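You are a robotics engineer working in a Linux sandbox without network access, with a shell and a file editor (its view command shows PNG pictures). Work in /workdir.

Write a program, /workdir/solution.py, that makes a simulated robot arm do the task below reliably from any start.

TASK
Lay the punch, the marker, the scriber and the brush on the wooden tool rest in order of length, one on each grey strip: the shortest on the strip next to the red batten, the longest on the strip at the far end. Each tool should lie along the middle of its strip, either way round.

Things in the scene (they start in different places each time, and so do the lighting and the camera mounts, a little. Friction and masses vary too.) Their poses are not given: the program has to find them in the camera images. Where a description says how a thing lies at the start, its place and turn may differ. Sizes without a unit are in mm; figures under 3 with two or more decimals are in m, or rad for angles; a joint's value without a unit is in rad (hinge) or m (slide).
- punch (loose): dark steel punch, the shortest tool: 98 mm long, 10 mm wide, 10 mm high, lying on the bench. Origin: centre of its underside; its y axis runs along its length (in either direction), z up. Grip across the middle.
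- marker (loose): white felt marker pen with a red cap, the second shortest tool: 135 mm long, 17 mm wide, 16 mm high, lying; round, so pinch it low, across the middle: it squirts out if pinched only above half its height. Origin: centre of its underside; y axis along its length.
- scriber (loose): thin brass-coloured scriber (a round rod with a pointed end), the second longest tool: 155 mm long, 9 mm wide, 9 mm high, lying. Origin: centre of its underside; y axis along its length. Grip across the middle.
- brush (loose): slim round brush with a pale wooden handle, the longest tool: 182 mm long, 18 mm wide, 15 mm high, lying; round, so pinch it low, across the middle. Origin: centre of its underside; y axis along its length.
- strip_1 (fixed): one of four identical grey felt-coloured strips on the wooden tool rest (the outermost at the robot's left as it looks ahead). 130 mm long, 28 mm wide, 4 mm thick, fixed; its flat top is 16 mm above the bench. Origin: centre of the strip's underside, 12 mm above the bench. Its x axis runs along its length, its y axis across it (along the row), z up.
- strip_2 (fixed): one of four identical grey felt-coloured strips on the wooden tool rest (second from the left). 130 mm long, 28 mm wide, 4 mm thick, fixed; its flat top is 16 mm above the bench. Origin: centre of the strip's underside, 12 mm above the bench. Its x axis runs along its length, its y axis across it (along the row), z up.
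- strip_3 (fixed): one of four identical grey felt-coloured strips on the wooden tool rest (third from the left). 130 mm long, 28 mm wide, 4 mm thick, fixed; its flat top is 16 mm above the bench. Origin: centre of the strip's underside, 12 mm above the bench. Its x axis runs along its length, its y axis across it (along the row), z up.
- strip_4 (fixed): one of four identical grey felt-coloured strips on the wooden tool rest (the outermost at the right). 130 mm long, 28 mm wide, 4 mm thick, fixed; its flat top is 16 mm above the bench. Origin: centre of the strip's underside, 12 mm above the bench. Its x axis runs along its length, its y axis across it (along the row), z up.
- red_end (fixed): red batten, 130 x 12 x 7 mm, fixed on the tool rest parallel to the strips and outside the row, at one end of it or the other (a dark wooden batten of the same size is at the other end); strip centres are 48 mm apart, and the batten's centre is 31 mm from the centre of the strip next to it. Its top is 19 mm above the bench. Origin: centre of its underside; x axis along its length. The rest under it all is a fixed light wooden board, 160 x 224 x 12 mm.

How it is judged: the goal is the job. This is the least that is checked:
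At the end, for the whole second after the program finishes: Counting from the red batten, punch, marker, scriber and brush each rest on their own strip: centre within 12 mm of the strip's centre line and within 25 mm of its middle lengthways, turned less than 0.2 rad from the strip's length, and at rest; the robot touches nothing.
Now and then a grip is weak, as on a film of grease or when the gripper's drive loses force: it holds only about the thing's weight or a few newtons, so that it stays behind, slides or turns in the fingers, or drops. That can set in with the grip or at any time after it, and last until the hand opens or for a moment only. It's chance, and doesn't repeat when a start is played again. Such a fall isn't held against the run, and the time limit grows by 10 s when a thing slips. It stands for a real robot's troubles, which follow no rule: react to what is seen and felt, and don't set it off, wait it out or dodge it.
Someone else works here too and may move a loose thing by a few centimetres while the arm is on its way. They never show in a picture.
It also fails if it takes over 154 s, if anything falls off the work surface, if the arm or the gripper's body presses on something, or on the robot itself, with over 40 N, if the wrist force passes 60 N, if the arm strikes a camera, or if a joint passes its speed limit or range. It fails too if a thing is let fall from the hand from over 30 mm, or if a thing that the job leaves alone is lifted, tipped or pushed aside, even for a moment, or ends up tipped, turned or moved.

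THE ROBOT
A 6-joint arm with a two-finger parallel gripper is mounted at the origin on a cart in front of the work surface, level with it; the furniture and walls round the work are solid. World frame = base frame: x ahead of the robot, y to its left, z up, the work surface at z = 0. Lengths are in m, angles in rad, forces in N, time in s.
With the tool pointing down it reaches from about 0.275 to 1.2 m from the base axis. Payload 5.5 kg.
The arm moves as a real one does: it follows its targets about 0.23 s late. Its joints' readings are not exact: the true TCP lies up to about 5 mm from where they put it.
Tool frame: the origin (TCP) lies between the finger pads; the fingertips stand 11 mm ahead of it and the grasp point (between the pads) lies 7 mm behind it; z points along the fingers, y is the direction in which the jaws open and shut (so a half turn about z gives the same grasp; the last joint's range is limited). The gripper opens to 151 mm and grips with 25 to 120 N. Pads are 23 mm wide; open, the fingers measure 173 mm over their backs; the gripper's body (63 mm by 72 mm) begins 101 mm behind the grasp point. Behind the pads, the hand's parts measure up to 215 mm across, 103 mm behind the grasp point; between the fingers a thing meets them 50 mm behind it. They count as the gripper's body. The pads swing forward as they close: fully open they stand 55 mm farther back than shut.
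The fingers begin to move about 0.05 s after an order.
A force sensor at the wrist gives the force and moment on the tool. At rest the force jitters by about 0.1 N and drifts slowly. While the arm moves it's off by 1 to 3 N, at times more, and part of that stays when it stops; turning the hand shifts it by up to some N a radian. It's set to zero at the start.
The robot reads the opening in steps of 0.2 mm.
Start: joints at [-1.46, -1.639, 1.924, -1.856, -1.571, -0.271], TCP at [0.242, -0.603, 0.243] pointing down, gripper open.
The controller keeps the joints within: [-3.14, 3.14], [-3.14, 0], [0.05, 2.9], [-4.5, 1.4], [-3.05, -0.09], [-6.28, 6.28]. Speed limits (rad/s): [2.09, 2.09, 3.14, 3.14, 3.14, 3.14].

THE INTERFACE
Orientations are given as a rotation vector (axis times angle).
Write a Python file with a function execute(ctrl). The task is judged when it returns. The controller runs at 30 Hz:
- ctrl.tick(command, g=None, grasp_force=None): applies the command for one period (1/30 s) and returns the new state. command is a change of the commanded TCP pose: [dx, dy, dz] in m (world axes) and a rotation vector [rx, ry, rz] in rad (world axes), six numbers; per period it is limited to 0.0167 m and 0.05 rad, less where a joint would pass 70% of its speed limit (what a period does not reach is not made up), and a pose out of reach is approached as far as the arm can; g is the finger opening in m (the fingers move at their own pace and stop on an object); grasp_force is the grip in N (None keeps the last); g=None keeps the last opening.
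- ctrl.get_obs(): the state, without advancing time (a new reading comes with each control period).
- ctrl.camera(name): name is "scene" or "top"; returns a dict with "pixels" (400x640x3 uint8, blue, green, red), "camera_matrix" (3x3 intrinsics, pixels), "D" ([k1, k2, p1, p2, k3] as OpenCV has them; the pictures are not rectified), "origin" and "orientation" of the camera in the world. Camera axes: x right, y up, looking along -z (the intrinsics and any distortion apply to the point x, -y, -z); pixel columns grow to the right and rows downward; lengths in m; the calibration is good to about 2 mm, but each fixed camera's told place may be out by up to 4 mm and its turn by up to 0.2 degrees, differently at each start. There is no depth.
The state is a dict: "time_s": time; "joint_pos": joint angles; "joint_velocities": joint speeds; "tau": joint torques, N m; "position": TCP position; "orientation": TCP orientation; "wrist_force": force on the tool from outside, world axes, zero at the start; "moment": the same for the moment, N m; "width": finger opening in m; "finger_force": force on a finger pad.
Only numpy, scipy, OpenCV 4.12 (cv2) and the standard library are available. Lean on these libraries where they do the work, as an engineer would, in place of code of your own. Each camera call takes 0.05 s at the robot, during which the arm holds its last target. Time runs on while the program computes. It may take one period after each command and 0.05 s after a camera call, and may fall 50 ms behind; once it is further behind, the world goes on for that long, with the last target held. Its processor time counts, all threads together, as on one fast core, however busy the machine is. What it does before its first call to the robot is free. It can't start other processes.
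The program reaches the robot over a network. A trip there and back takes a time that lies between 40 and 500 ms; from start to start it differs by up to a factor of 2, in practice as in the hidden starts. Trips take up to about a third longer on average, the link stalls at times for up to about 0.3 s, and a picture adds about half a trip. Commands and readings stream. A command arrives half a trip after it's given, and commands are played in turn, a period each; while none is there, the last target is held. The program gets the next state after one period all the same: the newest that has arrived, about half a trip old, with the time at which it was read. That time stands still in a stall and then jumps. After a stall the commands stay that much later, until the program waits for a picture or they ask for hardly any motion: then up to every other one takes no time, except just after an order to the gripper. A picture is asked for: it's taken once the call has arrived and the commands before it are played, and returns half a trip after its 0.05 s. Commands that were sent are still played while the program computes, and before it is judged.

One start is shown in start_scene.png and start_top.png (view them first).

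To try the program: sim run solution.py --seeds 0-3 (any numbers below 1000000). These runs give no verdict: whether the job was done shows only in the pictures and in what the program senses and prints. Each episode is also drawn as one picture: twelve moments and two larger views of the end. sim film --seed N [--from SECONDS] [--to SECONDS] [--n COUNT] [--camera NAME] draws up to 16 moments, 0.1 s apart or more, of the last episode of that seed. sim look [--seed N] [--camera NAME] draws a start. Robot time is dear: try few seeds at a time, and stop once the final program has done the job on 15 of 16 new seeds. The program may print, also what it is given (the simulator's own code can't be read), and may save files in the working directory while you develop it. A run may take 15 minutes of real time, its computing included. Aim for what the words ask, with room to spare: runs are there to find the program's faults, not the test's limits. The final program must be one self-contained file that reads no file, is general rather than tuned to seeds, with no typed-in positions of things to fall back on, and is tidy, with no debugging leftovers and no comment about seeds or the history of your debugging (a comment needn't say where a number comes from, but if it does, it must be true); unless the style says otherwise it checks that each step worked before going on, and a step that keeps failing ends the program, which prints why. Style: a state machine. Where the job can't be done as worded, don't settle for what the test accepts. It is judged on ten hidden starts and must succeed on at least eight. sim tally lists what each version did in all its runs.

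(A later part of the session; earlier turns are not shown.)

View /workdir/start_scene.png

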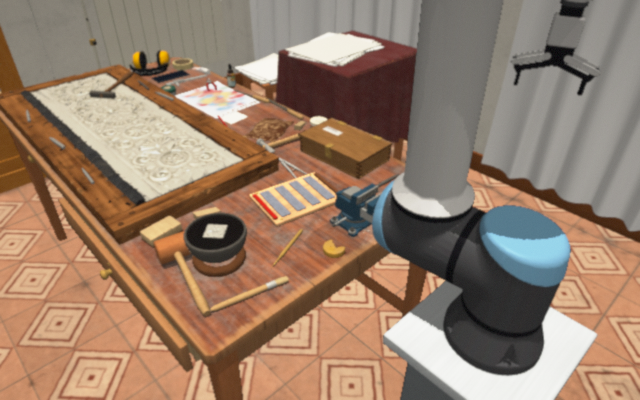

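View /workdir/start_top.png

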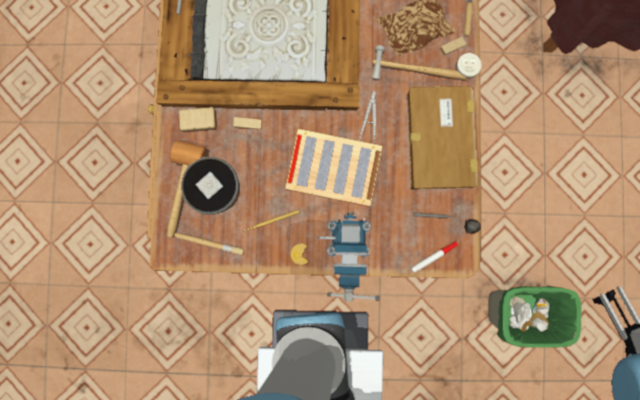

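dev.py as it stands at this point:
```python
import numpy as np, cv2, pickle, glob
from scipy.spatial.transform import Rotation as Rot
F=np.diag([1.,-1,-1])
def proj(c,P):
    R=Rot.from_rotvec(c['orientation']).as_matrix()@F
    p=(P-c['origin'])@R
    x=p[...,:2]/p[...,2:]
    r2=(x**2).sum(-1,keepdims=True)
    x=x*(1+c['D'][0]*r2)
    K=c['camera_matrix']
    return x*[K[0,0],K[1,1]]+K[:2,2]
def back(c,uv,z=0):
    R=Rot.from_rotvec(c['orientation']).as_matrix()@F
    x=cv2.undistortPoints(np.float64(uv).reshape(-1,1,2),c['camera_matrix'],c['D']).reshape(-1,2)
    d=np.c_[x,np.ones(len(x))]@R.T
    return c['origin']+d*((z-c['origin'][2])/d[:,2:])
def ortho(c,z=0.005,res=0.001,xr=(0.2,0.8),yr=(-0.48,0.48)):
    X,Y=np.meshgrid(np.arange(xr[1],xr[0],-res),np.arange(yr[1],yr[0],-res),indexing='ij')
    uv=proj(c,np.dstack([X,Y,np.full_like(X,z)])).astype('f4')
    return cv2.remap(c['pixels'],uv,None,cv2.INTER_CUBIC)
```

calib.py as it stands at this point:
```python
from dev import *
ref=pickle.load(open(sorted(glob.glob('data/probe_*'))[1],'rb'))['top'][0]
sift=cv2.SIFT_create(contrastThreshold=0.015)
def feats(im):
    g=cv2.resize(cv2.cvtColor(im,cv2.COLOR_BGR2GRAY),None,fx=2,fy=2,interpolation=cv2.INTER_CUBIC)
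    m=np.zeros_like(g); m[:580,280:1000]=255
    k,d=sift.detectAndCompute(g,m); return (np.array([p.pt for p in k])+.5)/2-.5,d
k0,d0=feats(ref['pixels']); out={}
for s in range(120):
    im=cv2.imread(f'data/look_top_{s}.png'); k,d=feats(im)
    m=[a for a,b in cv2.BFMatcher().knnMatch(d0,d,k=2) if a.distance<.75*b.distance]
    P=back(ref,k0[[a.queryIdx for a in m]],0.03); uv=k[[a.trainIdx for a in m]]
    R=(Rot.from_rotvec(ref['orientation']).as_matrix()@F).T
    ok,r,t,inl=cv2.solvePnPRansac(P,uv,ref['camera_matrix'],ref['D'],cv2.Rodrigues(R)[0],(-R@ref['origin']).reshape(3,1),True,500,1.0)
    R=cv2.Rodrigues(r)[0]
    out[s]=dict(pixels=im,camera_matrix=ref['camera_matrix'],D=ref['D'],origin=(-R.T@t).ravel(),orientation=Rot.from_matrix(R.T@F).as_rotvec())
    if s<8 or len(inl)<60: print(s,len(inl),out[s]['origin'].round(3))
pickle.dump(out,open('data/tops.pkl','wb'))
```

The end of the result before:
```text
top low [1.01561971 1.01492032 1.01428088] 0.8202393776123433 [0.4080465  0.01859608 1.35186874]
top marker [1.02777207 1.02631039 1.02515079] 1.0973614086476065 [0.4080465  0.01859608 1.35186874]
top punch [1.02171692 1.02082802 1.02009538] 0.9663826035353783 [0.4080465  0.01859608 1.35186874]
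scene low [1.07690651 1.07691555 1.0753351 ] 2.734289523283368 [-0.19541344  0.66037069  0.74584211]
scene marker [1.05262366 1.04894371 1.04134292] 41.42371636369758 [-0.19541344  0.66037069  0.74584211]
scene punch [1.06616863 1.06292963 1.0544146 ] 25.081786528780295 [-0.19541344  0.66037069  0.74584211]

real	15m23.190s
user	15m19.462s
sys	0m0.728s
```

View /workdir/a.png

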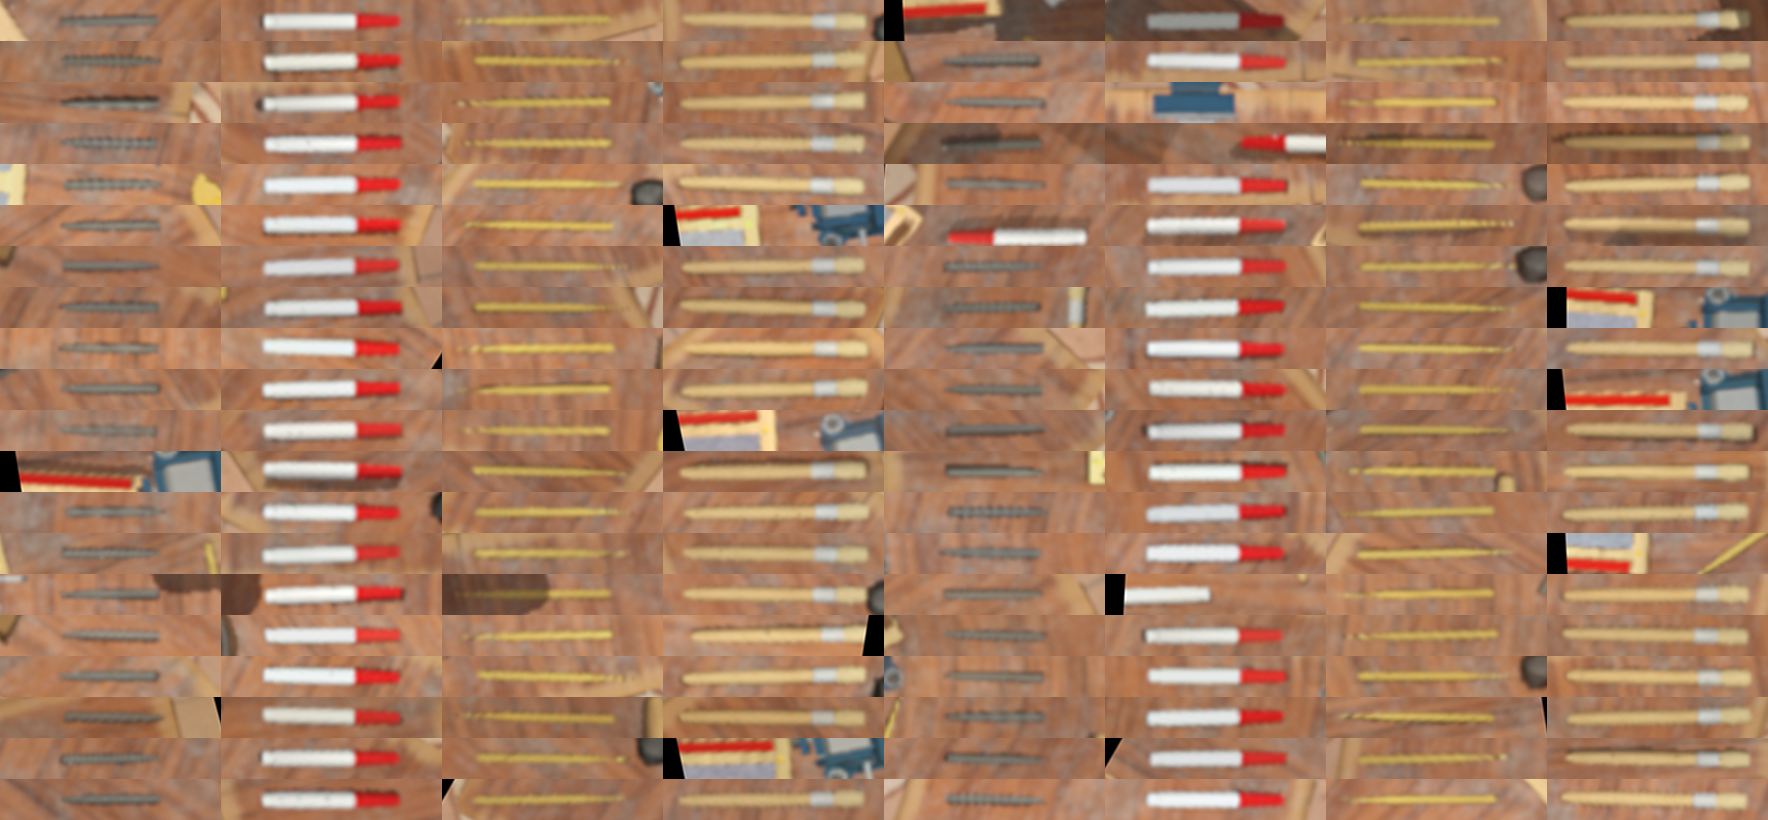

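```bash
cd /workdir; python3 -c "
from dev import *
import time
o=pickle.load(open('data/crude.pkl','rb'))
def feat(o):
    l=np.log(o.astype('f4')+8); return np.dstack([l[...,1],l[...,2]-l[...,1],l[...,1]-l[...,0]])
np.set_printoptions(precision=2,suppress=True,linewidth=200)
bad={'punch':[11,20],'marker':[22,23,34],'scriber':[],'brush':[5,10,18,27,29,33]}
rows=[]
for n,segs in dict(punch=[(-25,25)],marker=[(-55,15),(35,55)],scriber=[(-40,40)],brush=[(-70,25),(46,56),(68,84)]).items():
  A=np.array([feat(o[s,n]) for s in range(40) if s not in bad[n]])
  bg=np.median(A[:,[0,1,2,38,39,40]].reshape(len(A),-1,3),1)
  print(n,'bench',np.median(bg,0),bg.std(0))
  for a,b in segs:
    c=np.median(A[:,19:22,110+a:110+b].reshape(len(A),-1,3),1); c[:,0]-=bg[:,0]
    print('  ',a,b,np.median(c,0),c.std(0),c.min(0),c.max(0))
    print('     ',np.median(A[:,20:34,110+a:110+b,1],(0,2)))
  rows.append(np.median([o[s,n] for s in range(40) if s not in bad[n]],0).astype('u1'))
cv2.imwrite('a.png',cv2.resize(np.vstack(rows),None,fx=5,fy=5,interpolation=cv2.INTER_CUBIC))
cv2.setNumThreads(1)
im=np.random.rand(330,500,3).astype('f4'); m=(np.random.rand(2000,200,2)*300).astype('f4')
def T(n,f):
  t=time.process_time(); f(); print(n,time.process_time()-t)
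T('remap3 400k',lambda:cv2.remap(im,m,None,cv2.INTER_LINEAR))
g=im[...,0].copy()
T('remap1',lambda:cv2.remap(g,m,None,cv2.INTER_LINEAR))
T('warp',lambda:cv2.warpAffine(im,cv2.getRotationMatrix2D((200,200),20,1),(500,500)))
T('mt',lambda:cv2.matchTemplate(g,g[:100,:100],cv2.TM_CCORR))
T('f2',lambda:cv2.filter2D(g,-1,g[:100,:100]))
T('exp',lambda:np.exp(m))
T('blur',lambda:cv2.blur(g,(31,1)))
u=(im*255).astype('u1');T('med',lambda:cv2.medianBlur(u,21))
i=np.random.randint(0,g.size,2000000);T('take',lambda:g.ravel().take(i))
"
```

View /workdir/a.png

```text
punch bench [4.87 0.31 0.25] [0.07 0.02 0.03]
   -25 25 [-0.02  0.04  0.08] [0.06 0.05 0.03] [-0.29  0.    0.05] [0.06 0.32 0.2 ]
      [0.03 0.04 0.06 0.11 0.17 0.23 0.27 0.3  0.31 0.32 0.32 0.32 0.31 0.31]
marker bench [4.85 0.32 0.25] [0.1  0.03 0.03]
   -55 15 [ 0.65 -0.01  0.01] [0.05 0.01 0.02] [ 0.49 -0.03 -0.01] [0.7  0.01 0.06]
      [-0.   -0.   -0.   -0.   -0.    0.    0.01  0.03  0.08  0.15  0.22  0.29  0.32  0.33]
   35 55 [-0.99  1.58  0.05] [0.16 0.17 0.05] [-1.17  1.15 -0.04] [-0.6   1.68  0.17]
      [1.57 1.57 1.56 1.48 1.34 1.13 0.91 0.69 0.52 0.41 0.36 0.34 0.33 0.33]
scriber bench [4.84 0.32 0.25] [0.06 0.02 0.02]
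   -40 40 [0.35 0.16 0.58] [0.03 0.01 0.03] [0.24 0.13 0.52] [0.4  0.2  0.64]
      [0.15 0.16 0.17 0.19 0.21 0.25 0.28 0.31 0.32 0.32 0.32 0.32 0.32 0.32]
brush bench [4.84 0.31 0.25] [0.08 0.02 0.03]
   -70 25 [0.41 0.15 0.33] [0.03 0.01 0.02] [0.35 0.13 0.3 ] [0.51 0.19 0.4 ]
      [0.15 0.15 0.15 0.16 0.16 0.18 0.2  0.23 0.26 0.29 0.32 0.33 0.33 0.32]
   46 56 [0.51 0.   0.03] [0.04 0.01 0.02] [ 0.45 -0.01  0.01] [0.63 0.04 0.07]
      [0.   0.   0.   0.   0.01 0.02 0.05 0.1  0.16 0.23 0.29 0.32 0.34 0.34]
   68 84 [0.46 0.1  0.26] [0.04 0.01 0.02] [0.41 0.07 0.23] [0.56 0.13 0.32]
      [0.1  0.1  0.1  0.1  0.1  0.11 0.12 0.14 0.17 0.21 0.25 0.29 0.31 0.32]
remap3 400k 0.013850624999999894
remap1 0.005084160000000004
warp 0.011060411999999964
mt 0.00526649300000015
f2 0.06786065000000008
exp 0.0013241090000000177
blur 0.0010309159999999373
med 0.030515362999999907
take 0.09494122599999999
<string>:30: RuntimeWarning: overflow encountered in exp
```

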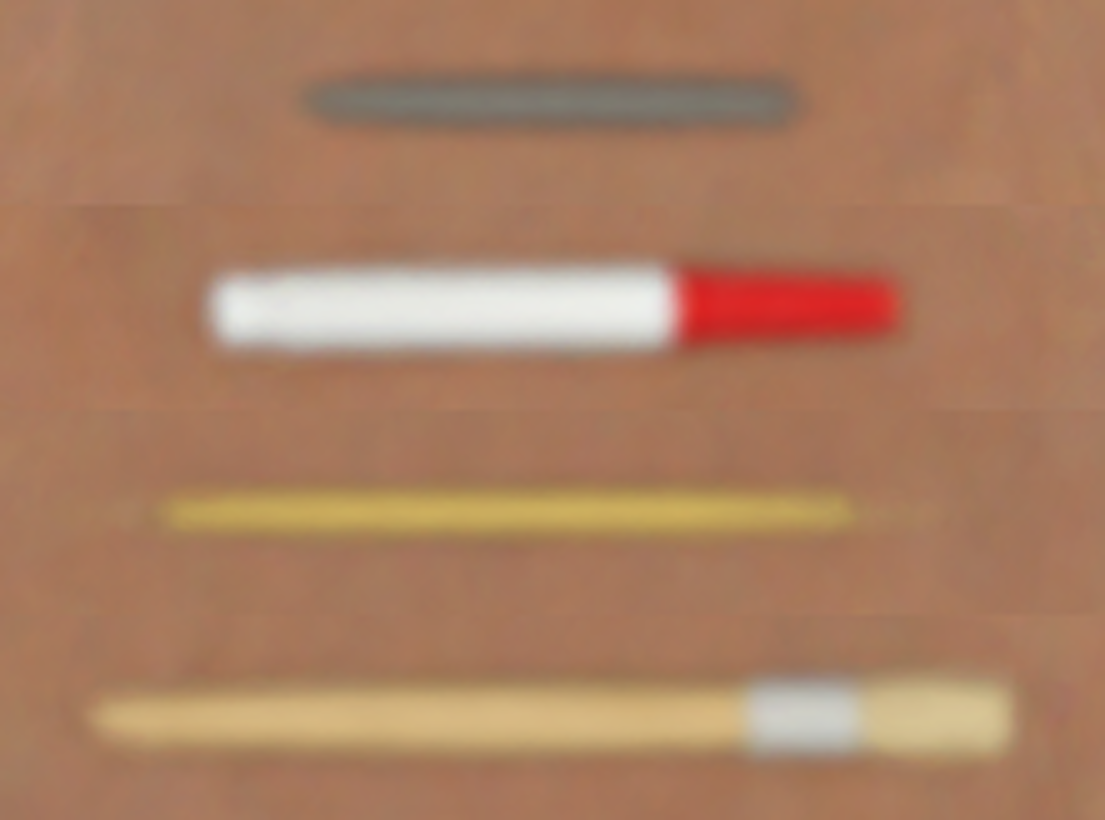

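```bash
cd /workdir; cat > vision.py <<'E'
from dataclasses import dataclass

import cv2
import numpy as np
from scipy.spatial.transform import Rotation

MM = 1e-3


# ------------------------------------------------------------------ the things

@dataclass(frozen=True)
class Tool:
    name: str
    slot: int           # strip, counted from the red batten
    length: float
    width: float        # where it is gripped
    height: float
    tip_gap: float      # fingertips above its underside when it is held
    parts: tuple        # (material, from, to, width) along its axis
    point: tuple = ()   # stretch of its axis taken up by a barely visible point


TOOLS = (
    Tool("marker", 1, 135 * MM, 17 * MM, 16 * MM, 2.0 * MM,
         (("white", -67 * MM, 24 * MM, 16 * MM), ("red", 25 * MM, 67 * MM, 12 * MM))),
    Tool("scriber", 2, 155 * MM, 9 * MM, 9 * MM, 0.8 * MM,
         (("brass", -77 * MM, 49 * MM, 7 * MM),), point=(54 * MM, 70 * MM)),
    Tool("brush", 3, 182 * MM, 15 * MM, 15 * MM, 2.0 * MM,
         (("wood", -88 * MM, 38 * MM, 12 * MM), ("white", 40 * MM, 61 * MM, 13 * MM))),
    Tool("punch", 0, 98 * MM, 10 * MM, 10 * MM, 1.2 * MM,
         (("steel", -47 * MM, 47 * MM, 8 * MM),)),
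)

# Shadows do not change these: (log R/G, log G/B) and the spread allowed in each.
MATERIALS = {
    "white": (0.00, 0.02, 0.06, 0.07),
    "red": (1.50, 0.05, 0.45, 0.25),
    "brass": (0.16, 0.60, 0.08, 0.11),
    "wood": (0.15, 0.34, 0.055, 0.07),
    "steel": (0.04, 0.08, 0.06, 0.06),
}

STRIP_LENGTH, STRIP_WIDTH, STRIP_PITCH, STRIP_TOP = 130 * MM, 28 * MM, 48 * MM, 16 * MM
BOARD_LENGTH, BOARD_WIDTH, BOARD_TOP = 160 * MM, 224 * MM, 12 * MM
BATTEN_OFFSET = 1.5 * STRIP_PITCH + 31 * MM


class Failure(Exception):
    """The job cannot go on; the message says why."""


# ---------------------------------------------------- plane geometry: (x, y, turn)

def wrap(angle, period=2 * np.pi):
    return (angle + period / 2) % period - period / 2


def to_world(poses, points):
    """Points (along, across) in the frames of the poses: (..., 3), (n, 2) -> (..., n, 2)."""
    poses, points = np.asarray(poses)[..., None, :], np.asarray(points)
    c, s = np.cos(poses[..., 2]), np.sin(poses[..., 2])
    return np.stack([poses[..., 0] + c * points[:, 0] - s * points[:, 1],
                     poses[..., 1] + s * points[:, 0] + c * points[:, 1]], axis=-1)


def to_local(pose, xy):
    c, s = np.cos(pose[2]), np.sin(pose[2])
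    return (np.asarray(xy) - pose[:2]) @ np.array([[c, -s], [s, c]])


def shifted(pose, along, across, turn=0.0):
    return np.append(to_world(pose, [(along, across)])[0], pose[2] + turn)


def grid(*axes):
    return np.stack(np.meshgrid(*axes, indexing="ij"), axis=-1).reshape(-1, len(axes))


def span(low, high, step):
    return np.linspace(low, high, max(2, round((high - low) / step) + 1))


# ---------------------------------------------------------------------- vision

CELL = 2 * MM
CORNER = np.array([0.26, -0.52])    # the plan covers the space ahead of the robot
COLS, ROWS = 290, 520
PLAN_HEIGHT = 6 * MM


def sample(layer, xy):
    """Values of a plan layer at world points (..., n, 2)."""
    cells = ((xy - CORNER) / CELL).astype(np.float32)
    rows = cells.reshape(-1, *cells.shape[-2:])
    return cv2.remap(layer, rows, None, cv2.INTER_LINEAR).reshape(cells.shape[:-1])


def footprint(pose, length, width):
    """Mask of the plan cells under a rectangle."""
    corners = to_world(pose, np.array([(1, 1), (1, -1), (-1, -1), (-1, 1)]) * (length / 2, width / 2))
    mask = np.zeros((ROWS, COLS), np.uint8)
    cv2.fillConvexPoly(mask, np.round((corners - CORNER) / CELL * 16).astype(np.int32), 1, shift=4)
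    return mask > 0


def disc(diameter):
    n = round(diameter / CELL) | 1
    return cv2.getStructuringElement(cv2.MORPH_ELLIPSE, (n, n))


def opened(mask, diameter):
    return cv2.morphologyEx(mask.astype(np.uint8), cv2.MORPH_OPEN, disc(diameter))


class Plan:
    """A camera picture redrawn as a plan of the bench, in log-colour layers."""

    def __init__(self, shot):
        self.origin = np.asarray(shot["origin"], float)
        to_camera = np.diag([1, -1, -1]) @ Rotation.from_rotvec(shot["orientation"]).as_matrix().T
        first_cell = np.append(CORNER, PLAN_HEIGHT) - self.origin
        cell_to_ray = to_camera @ np.column_stack([(CELL, 0, 0), (0, CELL, 0), first_cell])
        maps = cv2.initUndistortRectifyMap(np.asarray(shot["camera_matrix"], float),
                                           np.asarray(shot["D"], float), np.linalg.inv(cell_to_ray),
                                           np.eye(3), (COLS, ROWS), cv2.CV_32FC1)
        self.pixels = cv2.remap(shot["pixels"], *maps, cv2.INTER_CUBIC)
        blue, green, red = cv2.split(np.log(self.pixels.astype(np.float32) + 8))
        self.light, self.redness, self.yellowness = green, red - green, green - blue

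    def at_height(self, pose, z):
        """Where a thing seen at this pose in the plan is, if its height is z."""
        scale = (self.origin[2] - z) / (self.origin[2] - PLAN_HEIGHT)
        return np.append(self.origin[:2] + (pose[:2] - self.origin[:2]) * scale, pose[2])

    def likeness(self, material):
        redness, yellowness, red_spread, yellow_spread = MATERIALS[material]
        return np.exp(-0.5 * (((self.redness - redness) / red_spread) ** 2
                              + ((self.yellowness - yellowness) / yellow_spread) ** 2))

    def change_since(self, other):
        """0 where the two plans look alike, up to 1 where they differ."""
        light = self.light - other.light
        change = np.sqrt((light - np.median(light)) ** 2 + (self.redness - other.redness) ** 2
                         + (self.yellowness - other.yellowness) ** 2)
        return np.clip((change - 0.05) / 0.07, 0, 1)


def bar_score(layer, poses, start, end, width, step, across=0.0):
    """How well a layer shows a bar that is 1 inside and 0 round about, for each pose."""
    def mean(along, offsets):
        return sample(layer, to_world(poses, grid(along, np.add(offsets, across)))).mean(axis=-1)

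    along = span(start + 2 * MM, end - 2 * MM, step)
    flank = width / 2 + 4 * MM
    sides = np.maximum(mean(along, [flank]), mean(along, [-flank]))
    ends = mean([start - 10 * MM, start - 4 * MM, end + 4 * MM, end + 10 * MM], [0])
    return mean(along, [-width / 4, width / 4]) - sides - 0.3 * ends


def refine(score, pose, reach=6 * MM):
    """Climb to the best pose near a rough one."""
    steps = grid(*[np.linspace(-1, 1, 5)] * 3)
    while reach > 0.4 * MM:
        poses = np.column_stack([to_world(pose, steps[:, :2] * (1.5 * reach, reach)),
                                 pose[2] + steps[:, 2] * reach / (60 * MM)])
        scores = score(poses, 4 * MM)
        pose = poses[scores.argmax()]
        reach /= 2
    return pose, float(scores.max())


def search(score, centres, turns, tries=4):
    """Best pose with its centre near one of the marked cells; returns it with its score."""
    xy = np.argwhere(centres)[:, ::-1] * CELL + CORNER
    if len(xy) == 0:
        return None, 0.0
    poses = np.array([np.column_stack([xy, np.full(len(xy), turn)]) for turn in turns], np.float32)
    scores = np.array([score(row, 16 * MM) for row in poses]).ravel()
    poses = poses.reshape(-1, 3)
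    found = []
    for _ in range(tries):
        rough = poses[scores.argmax()].astype(float)
        found.append(refine(score, rough))
        scores[(np.hypot(*(poses[:, :2] - rough[:2]).T) < 12 * MM)
               & (abs(wrap(poses[:, 2] - rough[2])) < 0.3)] = -np.inf
    return max(found, key=lambda fit: fit[1])


def thinned(mask, every):
    sparse = np.zeros_like(mask)
    sparse[::every, ::every] = mask[::every, ::every]
    return sparse


def find_rest(plan):
    """Pose of the tool rest: x along the strips, y towards the red batten."""
    grey = np.clip((0.3 - plan.yellowness) / 0.3, 0, 1)

    def score(poses, step):
        strips = [bar_score(grey, poses, -STRIP_LENGTH / 2, STRIP_LENGTH / 2, STRIP_WIDTH,
                            2 * step, (slot - 1.5) * STRIP_PITCH) for slot in range(4)]
        return (np.mean(strips, axis=0) + np.min(strips, axis=0)) / 2

    between_strips = (grey < 0.4) & (cv2.blur(grey, (45, 45)) > 0.4) & (plan.redness < 0.22)
    pose, quality = search(score, thinned(between_strips, 3), np.arange(0, np.pi, 0.1))
    if quality < 0.4:
        raise Failure("the tool rest is not to be seen")
    batten = grid(span(-55 * MM, 55 * MM, 10 * MM), [BATTEN_OFFSET])
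    lead = np.median(sample(plan.redness, to_world(pose, batten))
                     - sample(plan.redness, to_world(pose, -batten)))
    if abs(lead) < 0.25:
        raise Failure("the red batten cannot be told from the dark one")
    return shifted(pose, 0, 0, np.pi * (lead < 0)), quality, lead


def tool_score(tool, layers):
    def score(poses, step):
        parts = [bar_score(layers[material], poses, *shape, step) for material, *shape in tool.parts]
        return (np.mean(parts, axis=0) + np.min(parts, axis=0)) / 2
    return score


def find_tool(tool, plan, allowed, bench_light):
    """Pose of a tool in the plan and its score; 'allowed' weights the cells it may cover."""
    layers = {part[0]: plan.likeness(part[0]) * allowed for part in tool.parts}
    if "steel" in layers:
        layers["steel"] *= np.clip((bench_light + 0.35 - plan.light) / 0.2, 0, 1)
    body = layers[tool.parts[0][0]]
    ridges = body - cv2.blur(body, (19, 19)) > 0.25
    pose, quality = search(tool_score(tool, layers), thinned(ridges, 2), np.arange(0, 2 * np.pi, 0.08))
    if pose is not None and tool.point:
        _, start, end, _ = tool.parts[0]
        ways = np.array([pose, shifted(pose, start + end, 0, np.pi)])
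        lines = [sample(plan.yellowness, to_world(ways, grid(span(*tool.point, CELL), [across]))).mean(axis=1)
                 for across in (0, -5 * MM, 5 * MM)]
        pose = ways[np.argmax(2 * lines[0] - lines[1] - lines[2])]
    return pose, quality
E
cat > vt.py <<'E'
import pickle,time,sys
from vision import *
cv2.setNumThreads(1)
T=pickle.load(open('data/tops.pkl','rb')); out={}
for s in range(120):
    t=time.process_time()
    p=Plan(T[s]); rest,q,lead=find_rest(p); t1=time.process_time()
    board=footprint(rest,BOARD_LENGTH+.006,BOARD_WIDTH+.006)
    ring=footprint(rest,BOARD_LENGTH+.1,BOARD_WIDTH+.1)&~board
    bl=np.median(p.light[ring]); al=(~board).astype('f4'); r={}; msg=''
    for tool in TOOLS:
        pose,qq=find_tool(tool,p,al,bl); r[tool.name]=pose
        al[footprint(pose,tool.length+.004,tool.width+.006)]=0
        _,q2=find_tool(tool,p,al,bl); msg+=' %s %.2f/%.2f'%(tool.name,qq,q2); r[tool.name+'q']=(qq,q2)
    out[s]=(rest,r); print(s,'%.2f %.2f'%(q,lead),msg,'t %.2f %.2f'%(t1-t,(time.process_time()-t1)/2),flush=True)
pickle.dump(out,open('data/det.pkl','wb'))
E
timeout 900 python3 vt.py
```

```text
0 0.85 -1.06  marker 0.90/0.11 scriber 0.78/0.15 brush 0.92/0.14 punch 0.85/0.26 t 0.28 1.28
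1 0.95 1.10  marker 0.85/0.09 scriber 0.86/0.14 brush 0.66/0.11 punch 0.61/0.28 t 0.26 1.20
2 0.99 -1.17  marker 0.88/0.09 scriber 0.82/0.13 brush 0.88/0.19 punch 0.84/0.29 t 0.27 1.32
3 0.83 -1.00  marker 0.91/0.11 scriber 0.73/0.16 brush 0.93/0.22 punch 0.78/0.19 t 0.34 1.30
4 0.89 1.17  marker 0.88/0.10 scriber 0.83/0.14 brush 0.91/0.20 punch 0.76/0.19 t 0.30 1.47
5 0.95 1.12  marker 0.87/0.07 scriber 0.86/0.11 brush 0.81/0.25 punch 0.69/0.36 t 0.32 1.27
6 0.81 -0.85  marker 0.75/0.11 scriber 0.75/0.13 brush 0.91/0.16 punch 0.57/0.35 t 0.26 1.10
7 0.99 -1.16  marker 0.90/0.11 scriber 0.83/0.15 brush 0.88/0.20 punch 0.81/0.19 t 0.25 1.24
8 0.97 1.05  marker 0.89/0.09 scriber 0.81/0.12 brush 0.67/0.16 punch 0.51/0.28 t 0.24 1.19
9 0.94 -1.07  marker 0.93/0.11 scriber 0.88/0.14 brush 0.89/0.24 punch 0.78/0.20 t 0.25 1.35
10 0.98 0.88  marker 0.82/0.10 scriber 0.74/0.14 brush 0.75/0.14 punch 0.55/0.32 t 0.27 1.14
11 0.93 0.93  marker 0.91/0.12 scriber 0.82/0.13 brush 0.93/0.22 punch 0.86/0.21 t 0.32 1.25
12 0.91 1.16  marker 0.89/0.09 scriber 0.81/0.14 brush 0.95/0.19 punch 0.80/0.22 t 0.28 1.35
13 0.97 -0.81  marker 0.74/0.10 scriber 0.74/0.14 brush 0.93/0.16 punch 0.78/0.39 t 0.29 1.26
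14 0.98 -1.02  marker 0.92/0.10 scriber 0.76/0.14 brush 0.91/0.18 punch 0.75/0.26 t 0.26 1.20
15 0.88 -0.73  marker 0.66/0.09 scriber 0.69/0.13 brush 0.91/0.21 punch 0.60/0.43 t 0.27 1.21
16 0.99 -1.11  marker 0.90/0.09 scriber 0.86/0.11 brush 0.93/0.18 punch 0.78/0.18 t 0.31 1.38
17 0.93 -0.84  marker 0.72/0.09 scriber 0.73/0.15 brush 0.45/0.10 punch 0.36/0.41 t 0.28 1.20
18 0.99 1.04  marker 0.90/0.08 scriber 0.82/0.13 brush 0.86/0.16 punch 0.73/0.23 t 0.25 1.37
19 0.96 -0.75  marker 0.90/0.10 scriber 0.74/0.14 brush 0.86/0.12 punch 0.75/0.34 t 0.28 1.23
20 0.97 -0.93  marker 0.83/0.12 scriber 0.56/0.12 brush 0.92/0.18 punch 0.35/0.34 t 0.34 1.33
21 0.88 -0.74  marker 0.69/0.11 scriber 0.74/0.13 brush 0.91/0.15 punch 0.82/0.30 t 0.30 1.12
22 0.84 -1.06  marker 0.89/0.09 scriber 0.82/0.13 brush 0.90/0.28 punch 0.62/0.30 t 0.26 1.28
23 0.94 -1.12  marker 0.87/0.08 scriber 0.77/0.13 brush 0.50/0.15 punch 0.71/0.35 t 0.24 1.23
24 0.95 1.05  marker 0.88/0.09 scriber 0.82/0.13 brush 0.94/0.32 punch 0.52/0.33 t 0.29 1.26
25 0.83 0.73  marker 0.70/0.10 scriber 0.73/0.13 brush 0.84/0.14 punch 0.46/0.29 t 0.33 1.10
26 0.98 0.92  marker 0.80/0.11 scriber 0.75/0.13 brush 0.93/0.32 punch 0.74/0.36 t 0.31 1.00
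27 0.97 1.15  marker 0.91/0.09 scriber 0.87/0.10 brush 0.87/0.18 punch 0.75/0.25 t 0.14 0.69
28 0.91 1.14  marker 0.89/0.12 scriber 0.72/0.14 brush 0.90/0.24 punch 0.77/0.20 t 0.21 0.68
29 0.98 -1.12  marker 0.88/0.10 scriber 0.83/0.13 brush 0.82/0.26 punch 0.68/0.26 t 0.13 0.72
30 0.97 -1.01  marker 0.89/0.10 scriber 0.78/0.15 brush 0.92/0.20 punch 0.74/0.35 t 0.15 0.67
31 0.98 -1.11  marker 0.92/0.09 scriber 0.85/0.12 brush 0.89/0.15 punch 0.86/0.27 t 0.14 0.71
32 0.88 -1.08  marker 0.88/0.11 scriber 0.74/0.13 brush 0.91/0.26 punch 0.76/0.30 t 0.21 0.91
33 0.89 -1.06  marker 0.89/0.10 scriber 0.73/0.13 brush 0.82/0.26 punch 0.74/0.32 t 0.25 1.15
34 0.94 -0.67  marker 0.64/0.11 scriber 0.81/0.12 brush 0.73/0.15 punch 0.39/0.34 t 0.15 0.57
35 0.95 0.72  marker 0.62/0.10 scriber 0.76/0.14 brush 0.84/0.14 punch 0.52/0.32 t 0.14 0.77
36 0.95 0.81  marker 0.81/0.08 scriber 0.85/0.14 brush 0.79/0.22 punch 0.43/0.34 t 0.30 0.65
37 0.98 1.22  marker 0.87/0.10 scriber 0.85/0.13 brush 0.89/0.20 punch 0.74/0.35 t 0.13 0.65
38 0.98 -0.83  marker 0.82/0.09 scriber 0.79/0.14 brush 0.91/0.24 punch 0.70/0.34 t 0.12 0.58
39 0.93 1.02  marker 0.89/0.09 scriber 0.81/0.14 brush 0.92/0.23 punch 0.70/0.15 t 0.16 0.63
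40 0.93 0.87  marker 0.81/0.11 scriber 0.79/0.15 brush 0.94/0.20 punch 0.72/0.36 t 0.14 0.60
41 0.97 -0.68  marker 0.63/0.09 scriber 0.73/0.14 brush 0.90/0.22 punch 0.50/0.33 t 0.16 0.63
42 0.99 -0.74  marker 0.75/0.11 scriber 0.70/0.14 brush 0.93/0.17 punch 0.68/0.32 t 0.16 0.61
43 0.97 -1.13  marker 0.83/0.10 scriber 0.81/0.14 brush 0.70/0.17 punch 0.50/0.28 t 0.15 0.62
44 0.98 -1.16  marker 0.91/0.11 scriber 0.80/0.13 brush 0.79/0.20 punch 0.78/0.30 t 0.12 0.73
45 0.99 1.12  marker 0.89/0.10 scriber 0.82/0.13 brush 0.81/0.12 punch 0.83/0.26 t 0.23 0.78
46 0.99 -1.21  marker 0.71/0.10 scriber 0.85/0.15 brush 0.67/0.24 punch 0.71/0.35 t 0.13 1.01
47 0.99 1.22  marker 0.89/0.09 scriber 0.82/0.16 brush 0.94/0.23 punch 0.74/0.20 t 0.24 1.17
48 0.99 -1.18  marker 0.82/0.08 scriber 0.77/0.15 brush 0.61/0.13 punch 0.55/0.30 t 0.22 0.98
49 0.96 0.90  marker 0.61/0.11 scriber 0.79/0.12 brush 0.94/0.18 punch 0.72/0.35 t 0.22 0.91
50 0.97 1.13  marker 0.92/0.08 scriber 0.75/0.16 brush 0.87/0.21 punch 0.76/0.33 t 0.30 1.21
51 0.99 1.14  marker 0.88/0.09 scriber 0.86/0.13 brush 0.78/0.26 punch 0.63/0.33 t 0.25 0.85
52 0.97 -1.16  marker 0.91/0.10 scriber 0.82/0.14 brush 0.90/0.12 punch 0.74/0.30 t 0.14 0.70
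53 0.97 -1.12  marker 0.92/0.11 scriber 0.80/0.14 brush 0.91/0.17 punch 0.74/0.21 t 0.22 1.04
54 0.98 -0.73  marker 0.66/0.10 scriber 0.66/0.13 brush 0.89/0.17 punch 0.52/0.35 t 0.32 0.70
55 0.99 1.12  marker 0.89/0.09 scriber 0.84/0.10 brush 0.85/0.17 punch 0.78/0.22 t 0.14 0.94
56 0.78 1.07  marker 0.90/0.12 scriber 0.83/0.13 brush 0.81/0.20 punch 0.87/0.19 t 0.16 0.97
57 0.92 -1.11  marker 0.90/0.11 scriber 0.84/0.09 brush 0.92/0.27 punch 0.81/0.25 t 0.20 0.97
58 0.99 -0.74  marker 0.68/0.11 scriber 0.79/0.13 brush 0.85/0.13 punch 0.53/0.37 t 0.20 0.86
59 0.98 -1.11  marker 0.92/0.10 scriber 0.82/0.14 brush 0.92/0.22 punch 0.78/0.35 t 0.16 1.05
60 0.99 0.72  marker 0.90/0.09 scriber 0.80/0.14 brush 0.87/0.16 punch 0.58/0.30 t 0.14 0.95
61 0.95 -1.09  marker 0.88/0.12 scriber 0.66/0.14 brush 0.86/0.28 punch 0.74/0.17 t 0.23 1.07
62 0.86 -1.18  marker 0.88/0.09 scriber 0.83/0.12 brush 0.95/0.29 punch 0.71/0.35 t 0.25 0.81
63 0.96 0.74  marker 0.74/0.09 scriber 0.74/0.14 brush 0.81/0.11 punch 0.56/0.31 t 0.14 0.59
64 0.83 0.99  marker 0.92/0.11 scriber 0.79/0.12 brush 0.93/0.22 punch 0.82/0.33 t 0.14 0.71
65 0.92 1.04  marker 0.88/0.12 scriber 0.78/0.13 brush 0.88/0.17 punch 0.79/0.40 t 0.15 0.78
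66 0.97 -1.02  marker 0.92/0.10 scriber 0.84/0.12 brush 0.90/0.24 punch 0.46/0.21 t 0.23 0.77
67 0.98 1.15  marker 0.87/0.07 scriber 0.75/0.15 brush 0.56/0.22 punch 0.53/0.12 t 0.13 0.61
68 0.86 0.78  marker 0.76/0.11 scriber 0.77/0.14 brush 0.90/0.15 punch 0.67/0.32 t 0.14 0.76
69 0.92 0.80  marker 0.89/0.07 scriber 0.74/0.14 brush 0.85/0.15 punch 0.63/0.31 t 0.15 0.80
70 0.91 0.78  marker 0.65/0.12 scriber 0.64/0.14 brush 0.91/0.20 punch 0.58/0.37 t 0.25 0.69
71 0.96 0.53  marker 0.67/0.08 scriber 0.58/0.14 brush 0.59/0.16 punch 0.49/0.33 t 0.13 0.53
72 0.99 -0.74  marker 0.74/0.07 scriber 0.76/0.13 brush 0.79/0.14 punch 0.67/0.36 t 0.13 0.58
73 0.98 -1.18  marker 0.92/0.12 scriber 0.82/0.15 brush 0.91/0.28 punch 0.80/0.21 t 0.14 0.64
74 0.98 0.97  marker 0.88/0.10 scriber 0.87/0.14 brush 0.83/0.21 punch 0.78/0.24 t 0.13 0.63
75 0.92 1.05  marker 0.92/0.08 scriber 0.84/0.15 brush 0.91/0.20 punch 0.78/0.23 t 0.14 0.62
76 0.90 -1.04  marker 0.87/0.10 scriber 0.70/0.13 brush 0.88/0.14 punch 0.76/0.14 t 0.19 0.67
77 0.96 -1.16  marker 0.91/0.08 scriber 0.76/0.15 brush 0.83/0.26 punch 0.69/0.28 t 0.13 0.65
78 0.69 -1.17  marker 0.83/0.09 scriber 0.48/0.10 brush 0.59/0.24 punch 0.62/0.50 t 0.21 0.80
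79 0.99 0.81  marker 0.73/0.09 scriber 0.82/0.13 brush 0.83/0.12 punch 0.50/0.37 t 0.13 0.55
80 0.88 -1.15  marker 0.88/0.10 scriber 0.81/0.14 brush 0.95/0.25 punch 0.72/0.23 t 0.15 0.87
81 0.96 0.80  marker 0.70/0.08 scriber 0.80/0.15 brush 0.89/0.13 punch 0.58/0.34 t 0.15 0.90
82 0.91 1.07  marker 0.88/0.10 scriber 0.73/0.13 brush 0.90/0.19 punch 0.86/0.31 t 0.27 1.06
83 0.87 0.71  marker 0.68/0.10 scriber 0.73/0.12 brush 0.93/0.19 punch 0.70/0.41 t 0.39 1.01
84 0.95 0.65  marker 0.90/0.09 scriber 0.90/0.14 brush 0.83/0.20 punch 0.77/0.27 t 0.16 1.11
85 0.99 0.78  marker 0.84/0.11 scriber 0.74/0.13 brush 0.90/0.20 punch 0.56/0.32 t 0.22 0.89
86 0.98 -0.76  marker 0.61/0.10 scriber 0.72/0.14 brush 0.87/0.15 punch 0.41/0.32 t 0.27 0.85
87 0.98 -1.12  marker 0.90/0.10 scriber 0.79/0.14 brush 0.75/0.15 punch 0.71/0.19 t 0.23 0.74
88 0.95 -1.12  marker 0.92/0.11 scriber 0.82/0.14 brush 0.89/0.25 punch 0.77/0.20 t 0.14 0.91
89 0.95 1.16  marker 0.88/0.12 scriber 0.80/0.14 brush 0.91/0.23 punch 0.70/0.17 t 0.31 1.15
90 0.90 0.65  marker 0.68/0.10 scriber 0.63/0.12 brush 0.88/0.16 punch 0.60/0.35 t 0.30 1.10
91 0.99 -1.26  marker 0.89/0.11 scriber 0.83/0.15 brush 0.93/0.27 punch 0.79/0.22 t 0.14 0.60
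92 0.98 0.87  marker 0.81/0.09 scriber 0.81/0.14 brush 0.77/0.25 punch 0.47/0.37 t 0.12 0.56
93 0.98 0.77  marker 0.66/0.10 scriber 0.69/0.13 brush 0.93/0.17 punch 0.56/0.37 t 0.15 0.56
94 0.96 -1.02  marker 0.90/0.12 scriber 0.87/0.13 brush 0.92/0.20 punch 0.83/0.22 t 0.14 0.63
95 0.66 0.74  marker 0.89/0.11 scriber 0.65/0.12 brush 0.86/0.22 punch 0.72/0.33 t 0.16 0.68
96 0.97 0.93  marker 0.79/0.11 scriber 0.80/0.14 brush 0.93/0.21 punch 0.80/0.36 t 0.17 0.69
97 0.89 -0.75  marker 0.77/0.10 scriber 0.73/0.13 brush 0.87/0.23 punch 0.65/0.36 t 0.15 0.61
98 0.86 0.72  marker 0.74/0.08 scriber 0.82/0.11 brush 0.89/0.15 punch 0.59/0.36 t 0.15 0.63
99 0.91 1.10  marker 0.80/0.09 scriber 0.71/0.16 brush 0.48/0.15 punch 0.45/0.29 t 0.12 0.77
100 0.97 -0.71  marker 0.60/0.11 scriber 0.75/0.14 brush 0.78/0.17 punch 0.41/0.26 t 0.13 0.65
101 0.92 -1.00  marker 0.91/0.11 scriber 0.79/0.14 brush 0.94/0.21 punch 0.70/0.26 t 0.20 1.45
102 0.84 0.80  marker 0.78/0.10 scriber 0.65/0.13 brush 0.91/0.23 punch 0.81/0.35 t 0.34 1.29
103 0.94 -1.02  marker 0.92/0.09 scriber 0.79/0.14 brush 0.93/0.28 punch 0.74/0.31 t 0.19 1.11
104 0.95 1.01  marker 0.87/0.11 scriber 0.69/0.13 brush 0.93/0.15 punch 0.81/0.19 t 0.16 0.68
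105 0.84 1.13  marker 0.90/0.11 scriber 0.82/0.12 brush 0.89/0.25 punch 0.73/0.33 t 0.15 0.86
106 0.96 -1.10  marker 0.91/0.09 scriber 0.82/0.13 brush 0.92/0.14 punch 0.86/0.54 t 0.23 0.71
107 0.96 -1.11  marker 0.91/0.10 scriber 0.84/0.13 brush 0.91/0.20 punch 0.78/0.27 t 0.13 0.79
108 0.99 -1.11  marker 0.90/0.10 scriber 0.87/0.14 brush 0.91/0.15 punch 0.78/0.15 t 0.17 0.68
109 0.93 -1.07  marker 0.91/0.11 scriber 0.84/0.16 brush 0.94/0.21 punch 0.81/0.17 t 0.15 0.92
110 0.94 1.15  marker 0.90/0.10 scriber 0.86/0.11 brush 0.76/0.24 punch 0.74/0.25 t 0.16 0.96
111 0.98 -1.03  marker 0.85/0.08 scriber 0.85/0.13 brush 0.72/0.17 punch 0.67/0.38 t 0.16 0.96
112 0.98 1.05  marker 0.92/0.10 scriber 0.83/0.15 brush 0.80/0.23 punch 0.77/0.32 t 0.22 0.75
113 0.90 -0.88  marker 0.82/0.11 scriber 0.75/0.15 brush 0.93/0.17 punch 0.77/0.40 t 0.18 0.88
114 0.92 -1.06  marker 0.89/0.10 scriber 0.81/0.13 brush 0.90/0.24 punch 0.75/0.26 t 0.14 0.91
115 0.95 1.14  marker 0.88/0.12 scriber 0.60/0.13 brush 0.95/0.22 punch 0.69/0.35 t 0.26 0.95
116 0.91 -0.75  marker 0.76/0.08 scriber 0.71/0.13 brush 0.88/0.19 punch 0.44/0.31 t 0.18 0.80
117 0.96 -0.96  marker 0.86/0.10 scriber 0.72/0.14 brush 0.81/0.19 punch 0.83/0.34 t 0.26 1.16
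118 0.99 -1.18  marker 0.90/0.11 scriber 0.86/0.15 brush 0.89/0.28 punch 0.74/0.28 t 0.26 0.95
119 0.87 -1.11  marker 0.91/0.12 scriber 0.72/0.16 brush 0.92/0.28 punch 0.71/0.28 t 0.28 0.78
```

```bash
cd /workdir; cat > v2.py <<'E'
import pickle
from vision import *
np.set_printoptions(precision=2,suppress=True,linewidth=200)
T=pickle.load(open('data/tops.pkl','rb')); D=pickle.load(open('data/det.pkl','rb'))
ims=[];rows=[]
for s in range(120):
    p=Plan(T[s]); rest,r=D[s]
    board=footprint(rest,BOARD_LENGTH+.006,BOARD_WIDTH+.006)
    ring=footprint(rest,BOARD_LENGTH+.1,BOARD_WIDTH+.1)&~board
    L=[p.light,p.redness,p.yellowness]
    b=[np.median(l[ring]) for l in L]
    def col(n,a,c): return [np.median(sample(l,to_world(r[n],grid(span(a,c,.002),[-.001,.001])))) for l in L]
    rows.append([b,col('marker',-.05,.01),col('marker',.035,.055),col('punch',-.03,.03),col('scriber',-.05,.03),col('brush',-.06,.02),col('brush',.046,.056)])
    if s in (17,20,34,78,106,15,86,100,99,71,95,36):
        print(s,np.array(rows[-1]).ravel())
        al=(~board).astype('f4'); im=cv2.resize(p.pixels,None,fx=2,fy=2,interpolation=cv2.INTER_CUBIC)
        def dr(pose,l,c): cv2.polylines(im,[((to_world(pose,np.array([(1,1),(1,-1),(-1,-1),(-1,1)])*(l/2,.014))-CORNER)/CELL*2).astype('i4')],True,c,1)
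        for t in TOOLS: al[footprint(r[t.name],t.length+.004,t.width+.006)]=0; dr(r[t.name],t.length,(0,255,0))
        dr(find_tool(TOOLS[3],p,al,b[0])[0],.098,(255,0,0))
        ims.append(cv2.resize(im.transpose(1,0,2)[::-1,::-1][60:].copy(),None,fx=.6,fy=.6,interpolation=cv2.INTER_AREA))
cv2.imwrite('a.png',np.vstack([np.hstack(ims[i*3:i*3+3]) for i in range(4)]))
R=np.array(rows)
for k,n in enumerate('bench white red steel brass wood ferrule'.split()):
    print(n,np.median(R[:,k],0),R[:,k].std(0),'-bench',np.median(R[:,k]-R[:,0],0),(R[:,k]-R[:,0]).std(0),'-white',np.median(R[:,k]-R[:,1],0),(R[:,k]-R[:,1]).std(0),R[:,k].min(0),R[:,k].max(0))
E
python3 v2.py
```

View /workdir/a.png

```text
15 [ 4.98  0.28  0.22  5.5  -0.01  0.    4.34  1.15  0.15  4.96  0.06  0.09  5.27  0.15  0.55  5.33  0.14  0.32  5.42  0.    0.04]
17 [4.75 0.34 0.27 5.43 0.01 0.06 4.01 1.33 0.17 4.49 0.09 0.11 5.07 0.2  0.63 5.16 0.19 0.4  5.26 0.03 0.07]
20 [ 4.75  0.29  0.2   5.06 -0.01  0.03  3.58  1.35  0.    4.97  0.07  0.07  5.07  0.17  0.51  5.18  0.16  0.34  5.29 -0.    0.04]
34 [ 4.91  0.31  0.26  5.49 -0.01  0.03  4.23  1.22  0.21  4.88  0.09  0.12  5.22  0.17  0.58  5.26  0.17  0.36  5.37  0.02  0.06]
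36 [ 4.91  0.31  0.27  5.49 -0.02  0.01  4.09  1.36  0.14  4.87  0.08  0.12  5.19  0.17  0.6   5.27  0.16  0.36  5.37  0.02  0.05]
71 [4.84 0.29 0.23 5.45 0.01 0.04 4.16 1.2  0.17 4.79 0.08 0.11 5.1  0.18 0.52 5.16 0.18 0.35 5.26 0.03 0.06]
78 [ 4.92  0.26  0.18  5.52 -0.01  0.01  3.9   1.53 -0.06  4.88 -0.01  0.03  5.25  0.11  0.5   5.31  0.11  0.27  5.41 -0.04 -0.01]
86 [4.78 0.3  0.23 5.46 0.   0.03 4.23 1.09 0.14 4.75 0.09 0.1  5.08 0.17 0.55 5.17 0.16 0.34 5.28 0.01 0.04]
95 [ 4.93  0.3   0.2   5.48  0.   -0.    3.88  1.59 -0.04  4.94  0.02  0.04  5.27  0.13  0.53  5.31  0.14  0.29  5.41 -0.01  0.01]
99 [ 4.83  0.33  0.28  5.48 -0.03  0.05  3.83  1.6   0.14  4.81  0.06  0.13  5.15  0.18  0.66  5.24  0.18  0.4   5.34  0.02  0.07]
100 [ 4.92  0.3   0.26  5.52 -0.01  0.02  4.31  1.11  0.19  4.91  0.09  0.11  5.19  0.17  0.55  5.29  0.16  0.35  5.39  0.02  0.05]
106 [ 4.84  0.3   0.23  5.46 -0.01  0.02  3.82  1.57  0.01  4.8   0.03  0.07  5.17  0.15  0.57  5.23  0.15  0.33  5.33 -0.    0.03]
bench [4.85 0.3  0.23] [0.06 0.01 0.02] -bench [0. 0. 0.] [0. 0. 0.] -white [-0.63  0.31  0.21] [0.07 0.01 0.02] [4.71 0.26 0.18] [4.98 0.34 0.28]
white [ 5.48 -0.01  0.02] [0.07 0.01 0.02] -bench [ 0.63 -0.31 -0.21] [0.07 0.01 0.02] -white [0. 0. 0.] [0. 0. 0.] [ 5.06 -0.03 -0.01] [5.53 0.01 0.06]
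red [3.86 1.57 0.04] [0.19 0.18 0.06] -bench [-1.    1.26 -0.2 ] [0.18 0.18 0.06] -white [-1.63  1.57  0.02] [0.18 0.18 0.06] [ 3.52  1.09 -0.06] [4.34 1.7  0.21]
steel [4.82 0.05 0.08] [0.08 0.02 0.02] -bench [-0.03 -0.26 -0.15] [0.05 0.02 0.01] -white [-0.65  0.05  0.06] [0.09 0.02 0.02] [ 4.49 -0.01  0.03] [4.97 0.09 0.13]
brass [5.16 0.16 0.57] [0.08 0.01 0.03] -bench [ 0.31 -0.14  0.35] [0.06 0.01 0.02] -white [-0.31  0.16  0.55] [0.09 0.01 0.03] [4.75 0.11 0.5 ] [5.28 0.2  0.66]
wood [5.24 0.16 0.33] [0.07 0.01 0.02] -bench [ 0.39 -0.15  0.11] [0.06 0.01 0.01] -white [-0.24  0.16  0.32] [0.07 0.01 0.02] [4.92 0.11 0.27] [5.35 0.2  0.4 ]
ferrule [5.34 0.   0.03] [0.07 0.01 0.01] -bench [ 0.5  -0.3  -0.19] [0.05 0.01 0.01] -white [-0.13  0.    0.01] [0.07 0.01 0.01] [ 5.02 -0.04 -0.01] [5.44 0.03 0.07]
```

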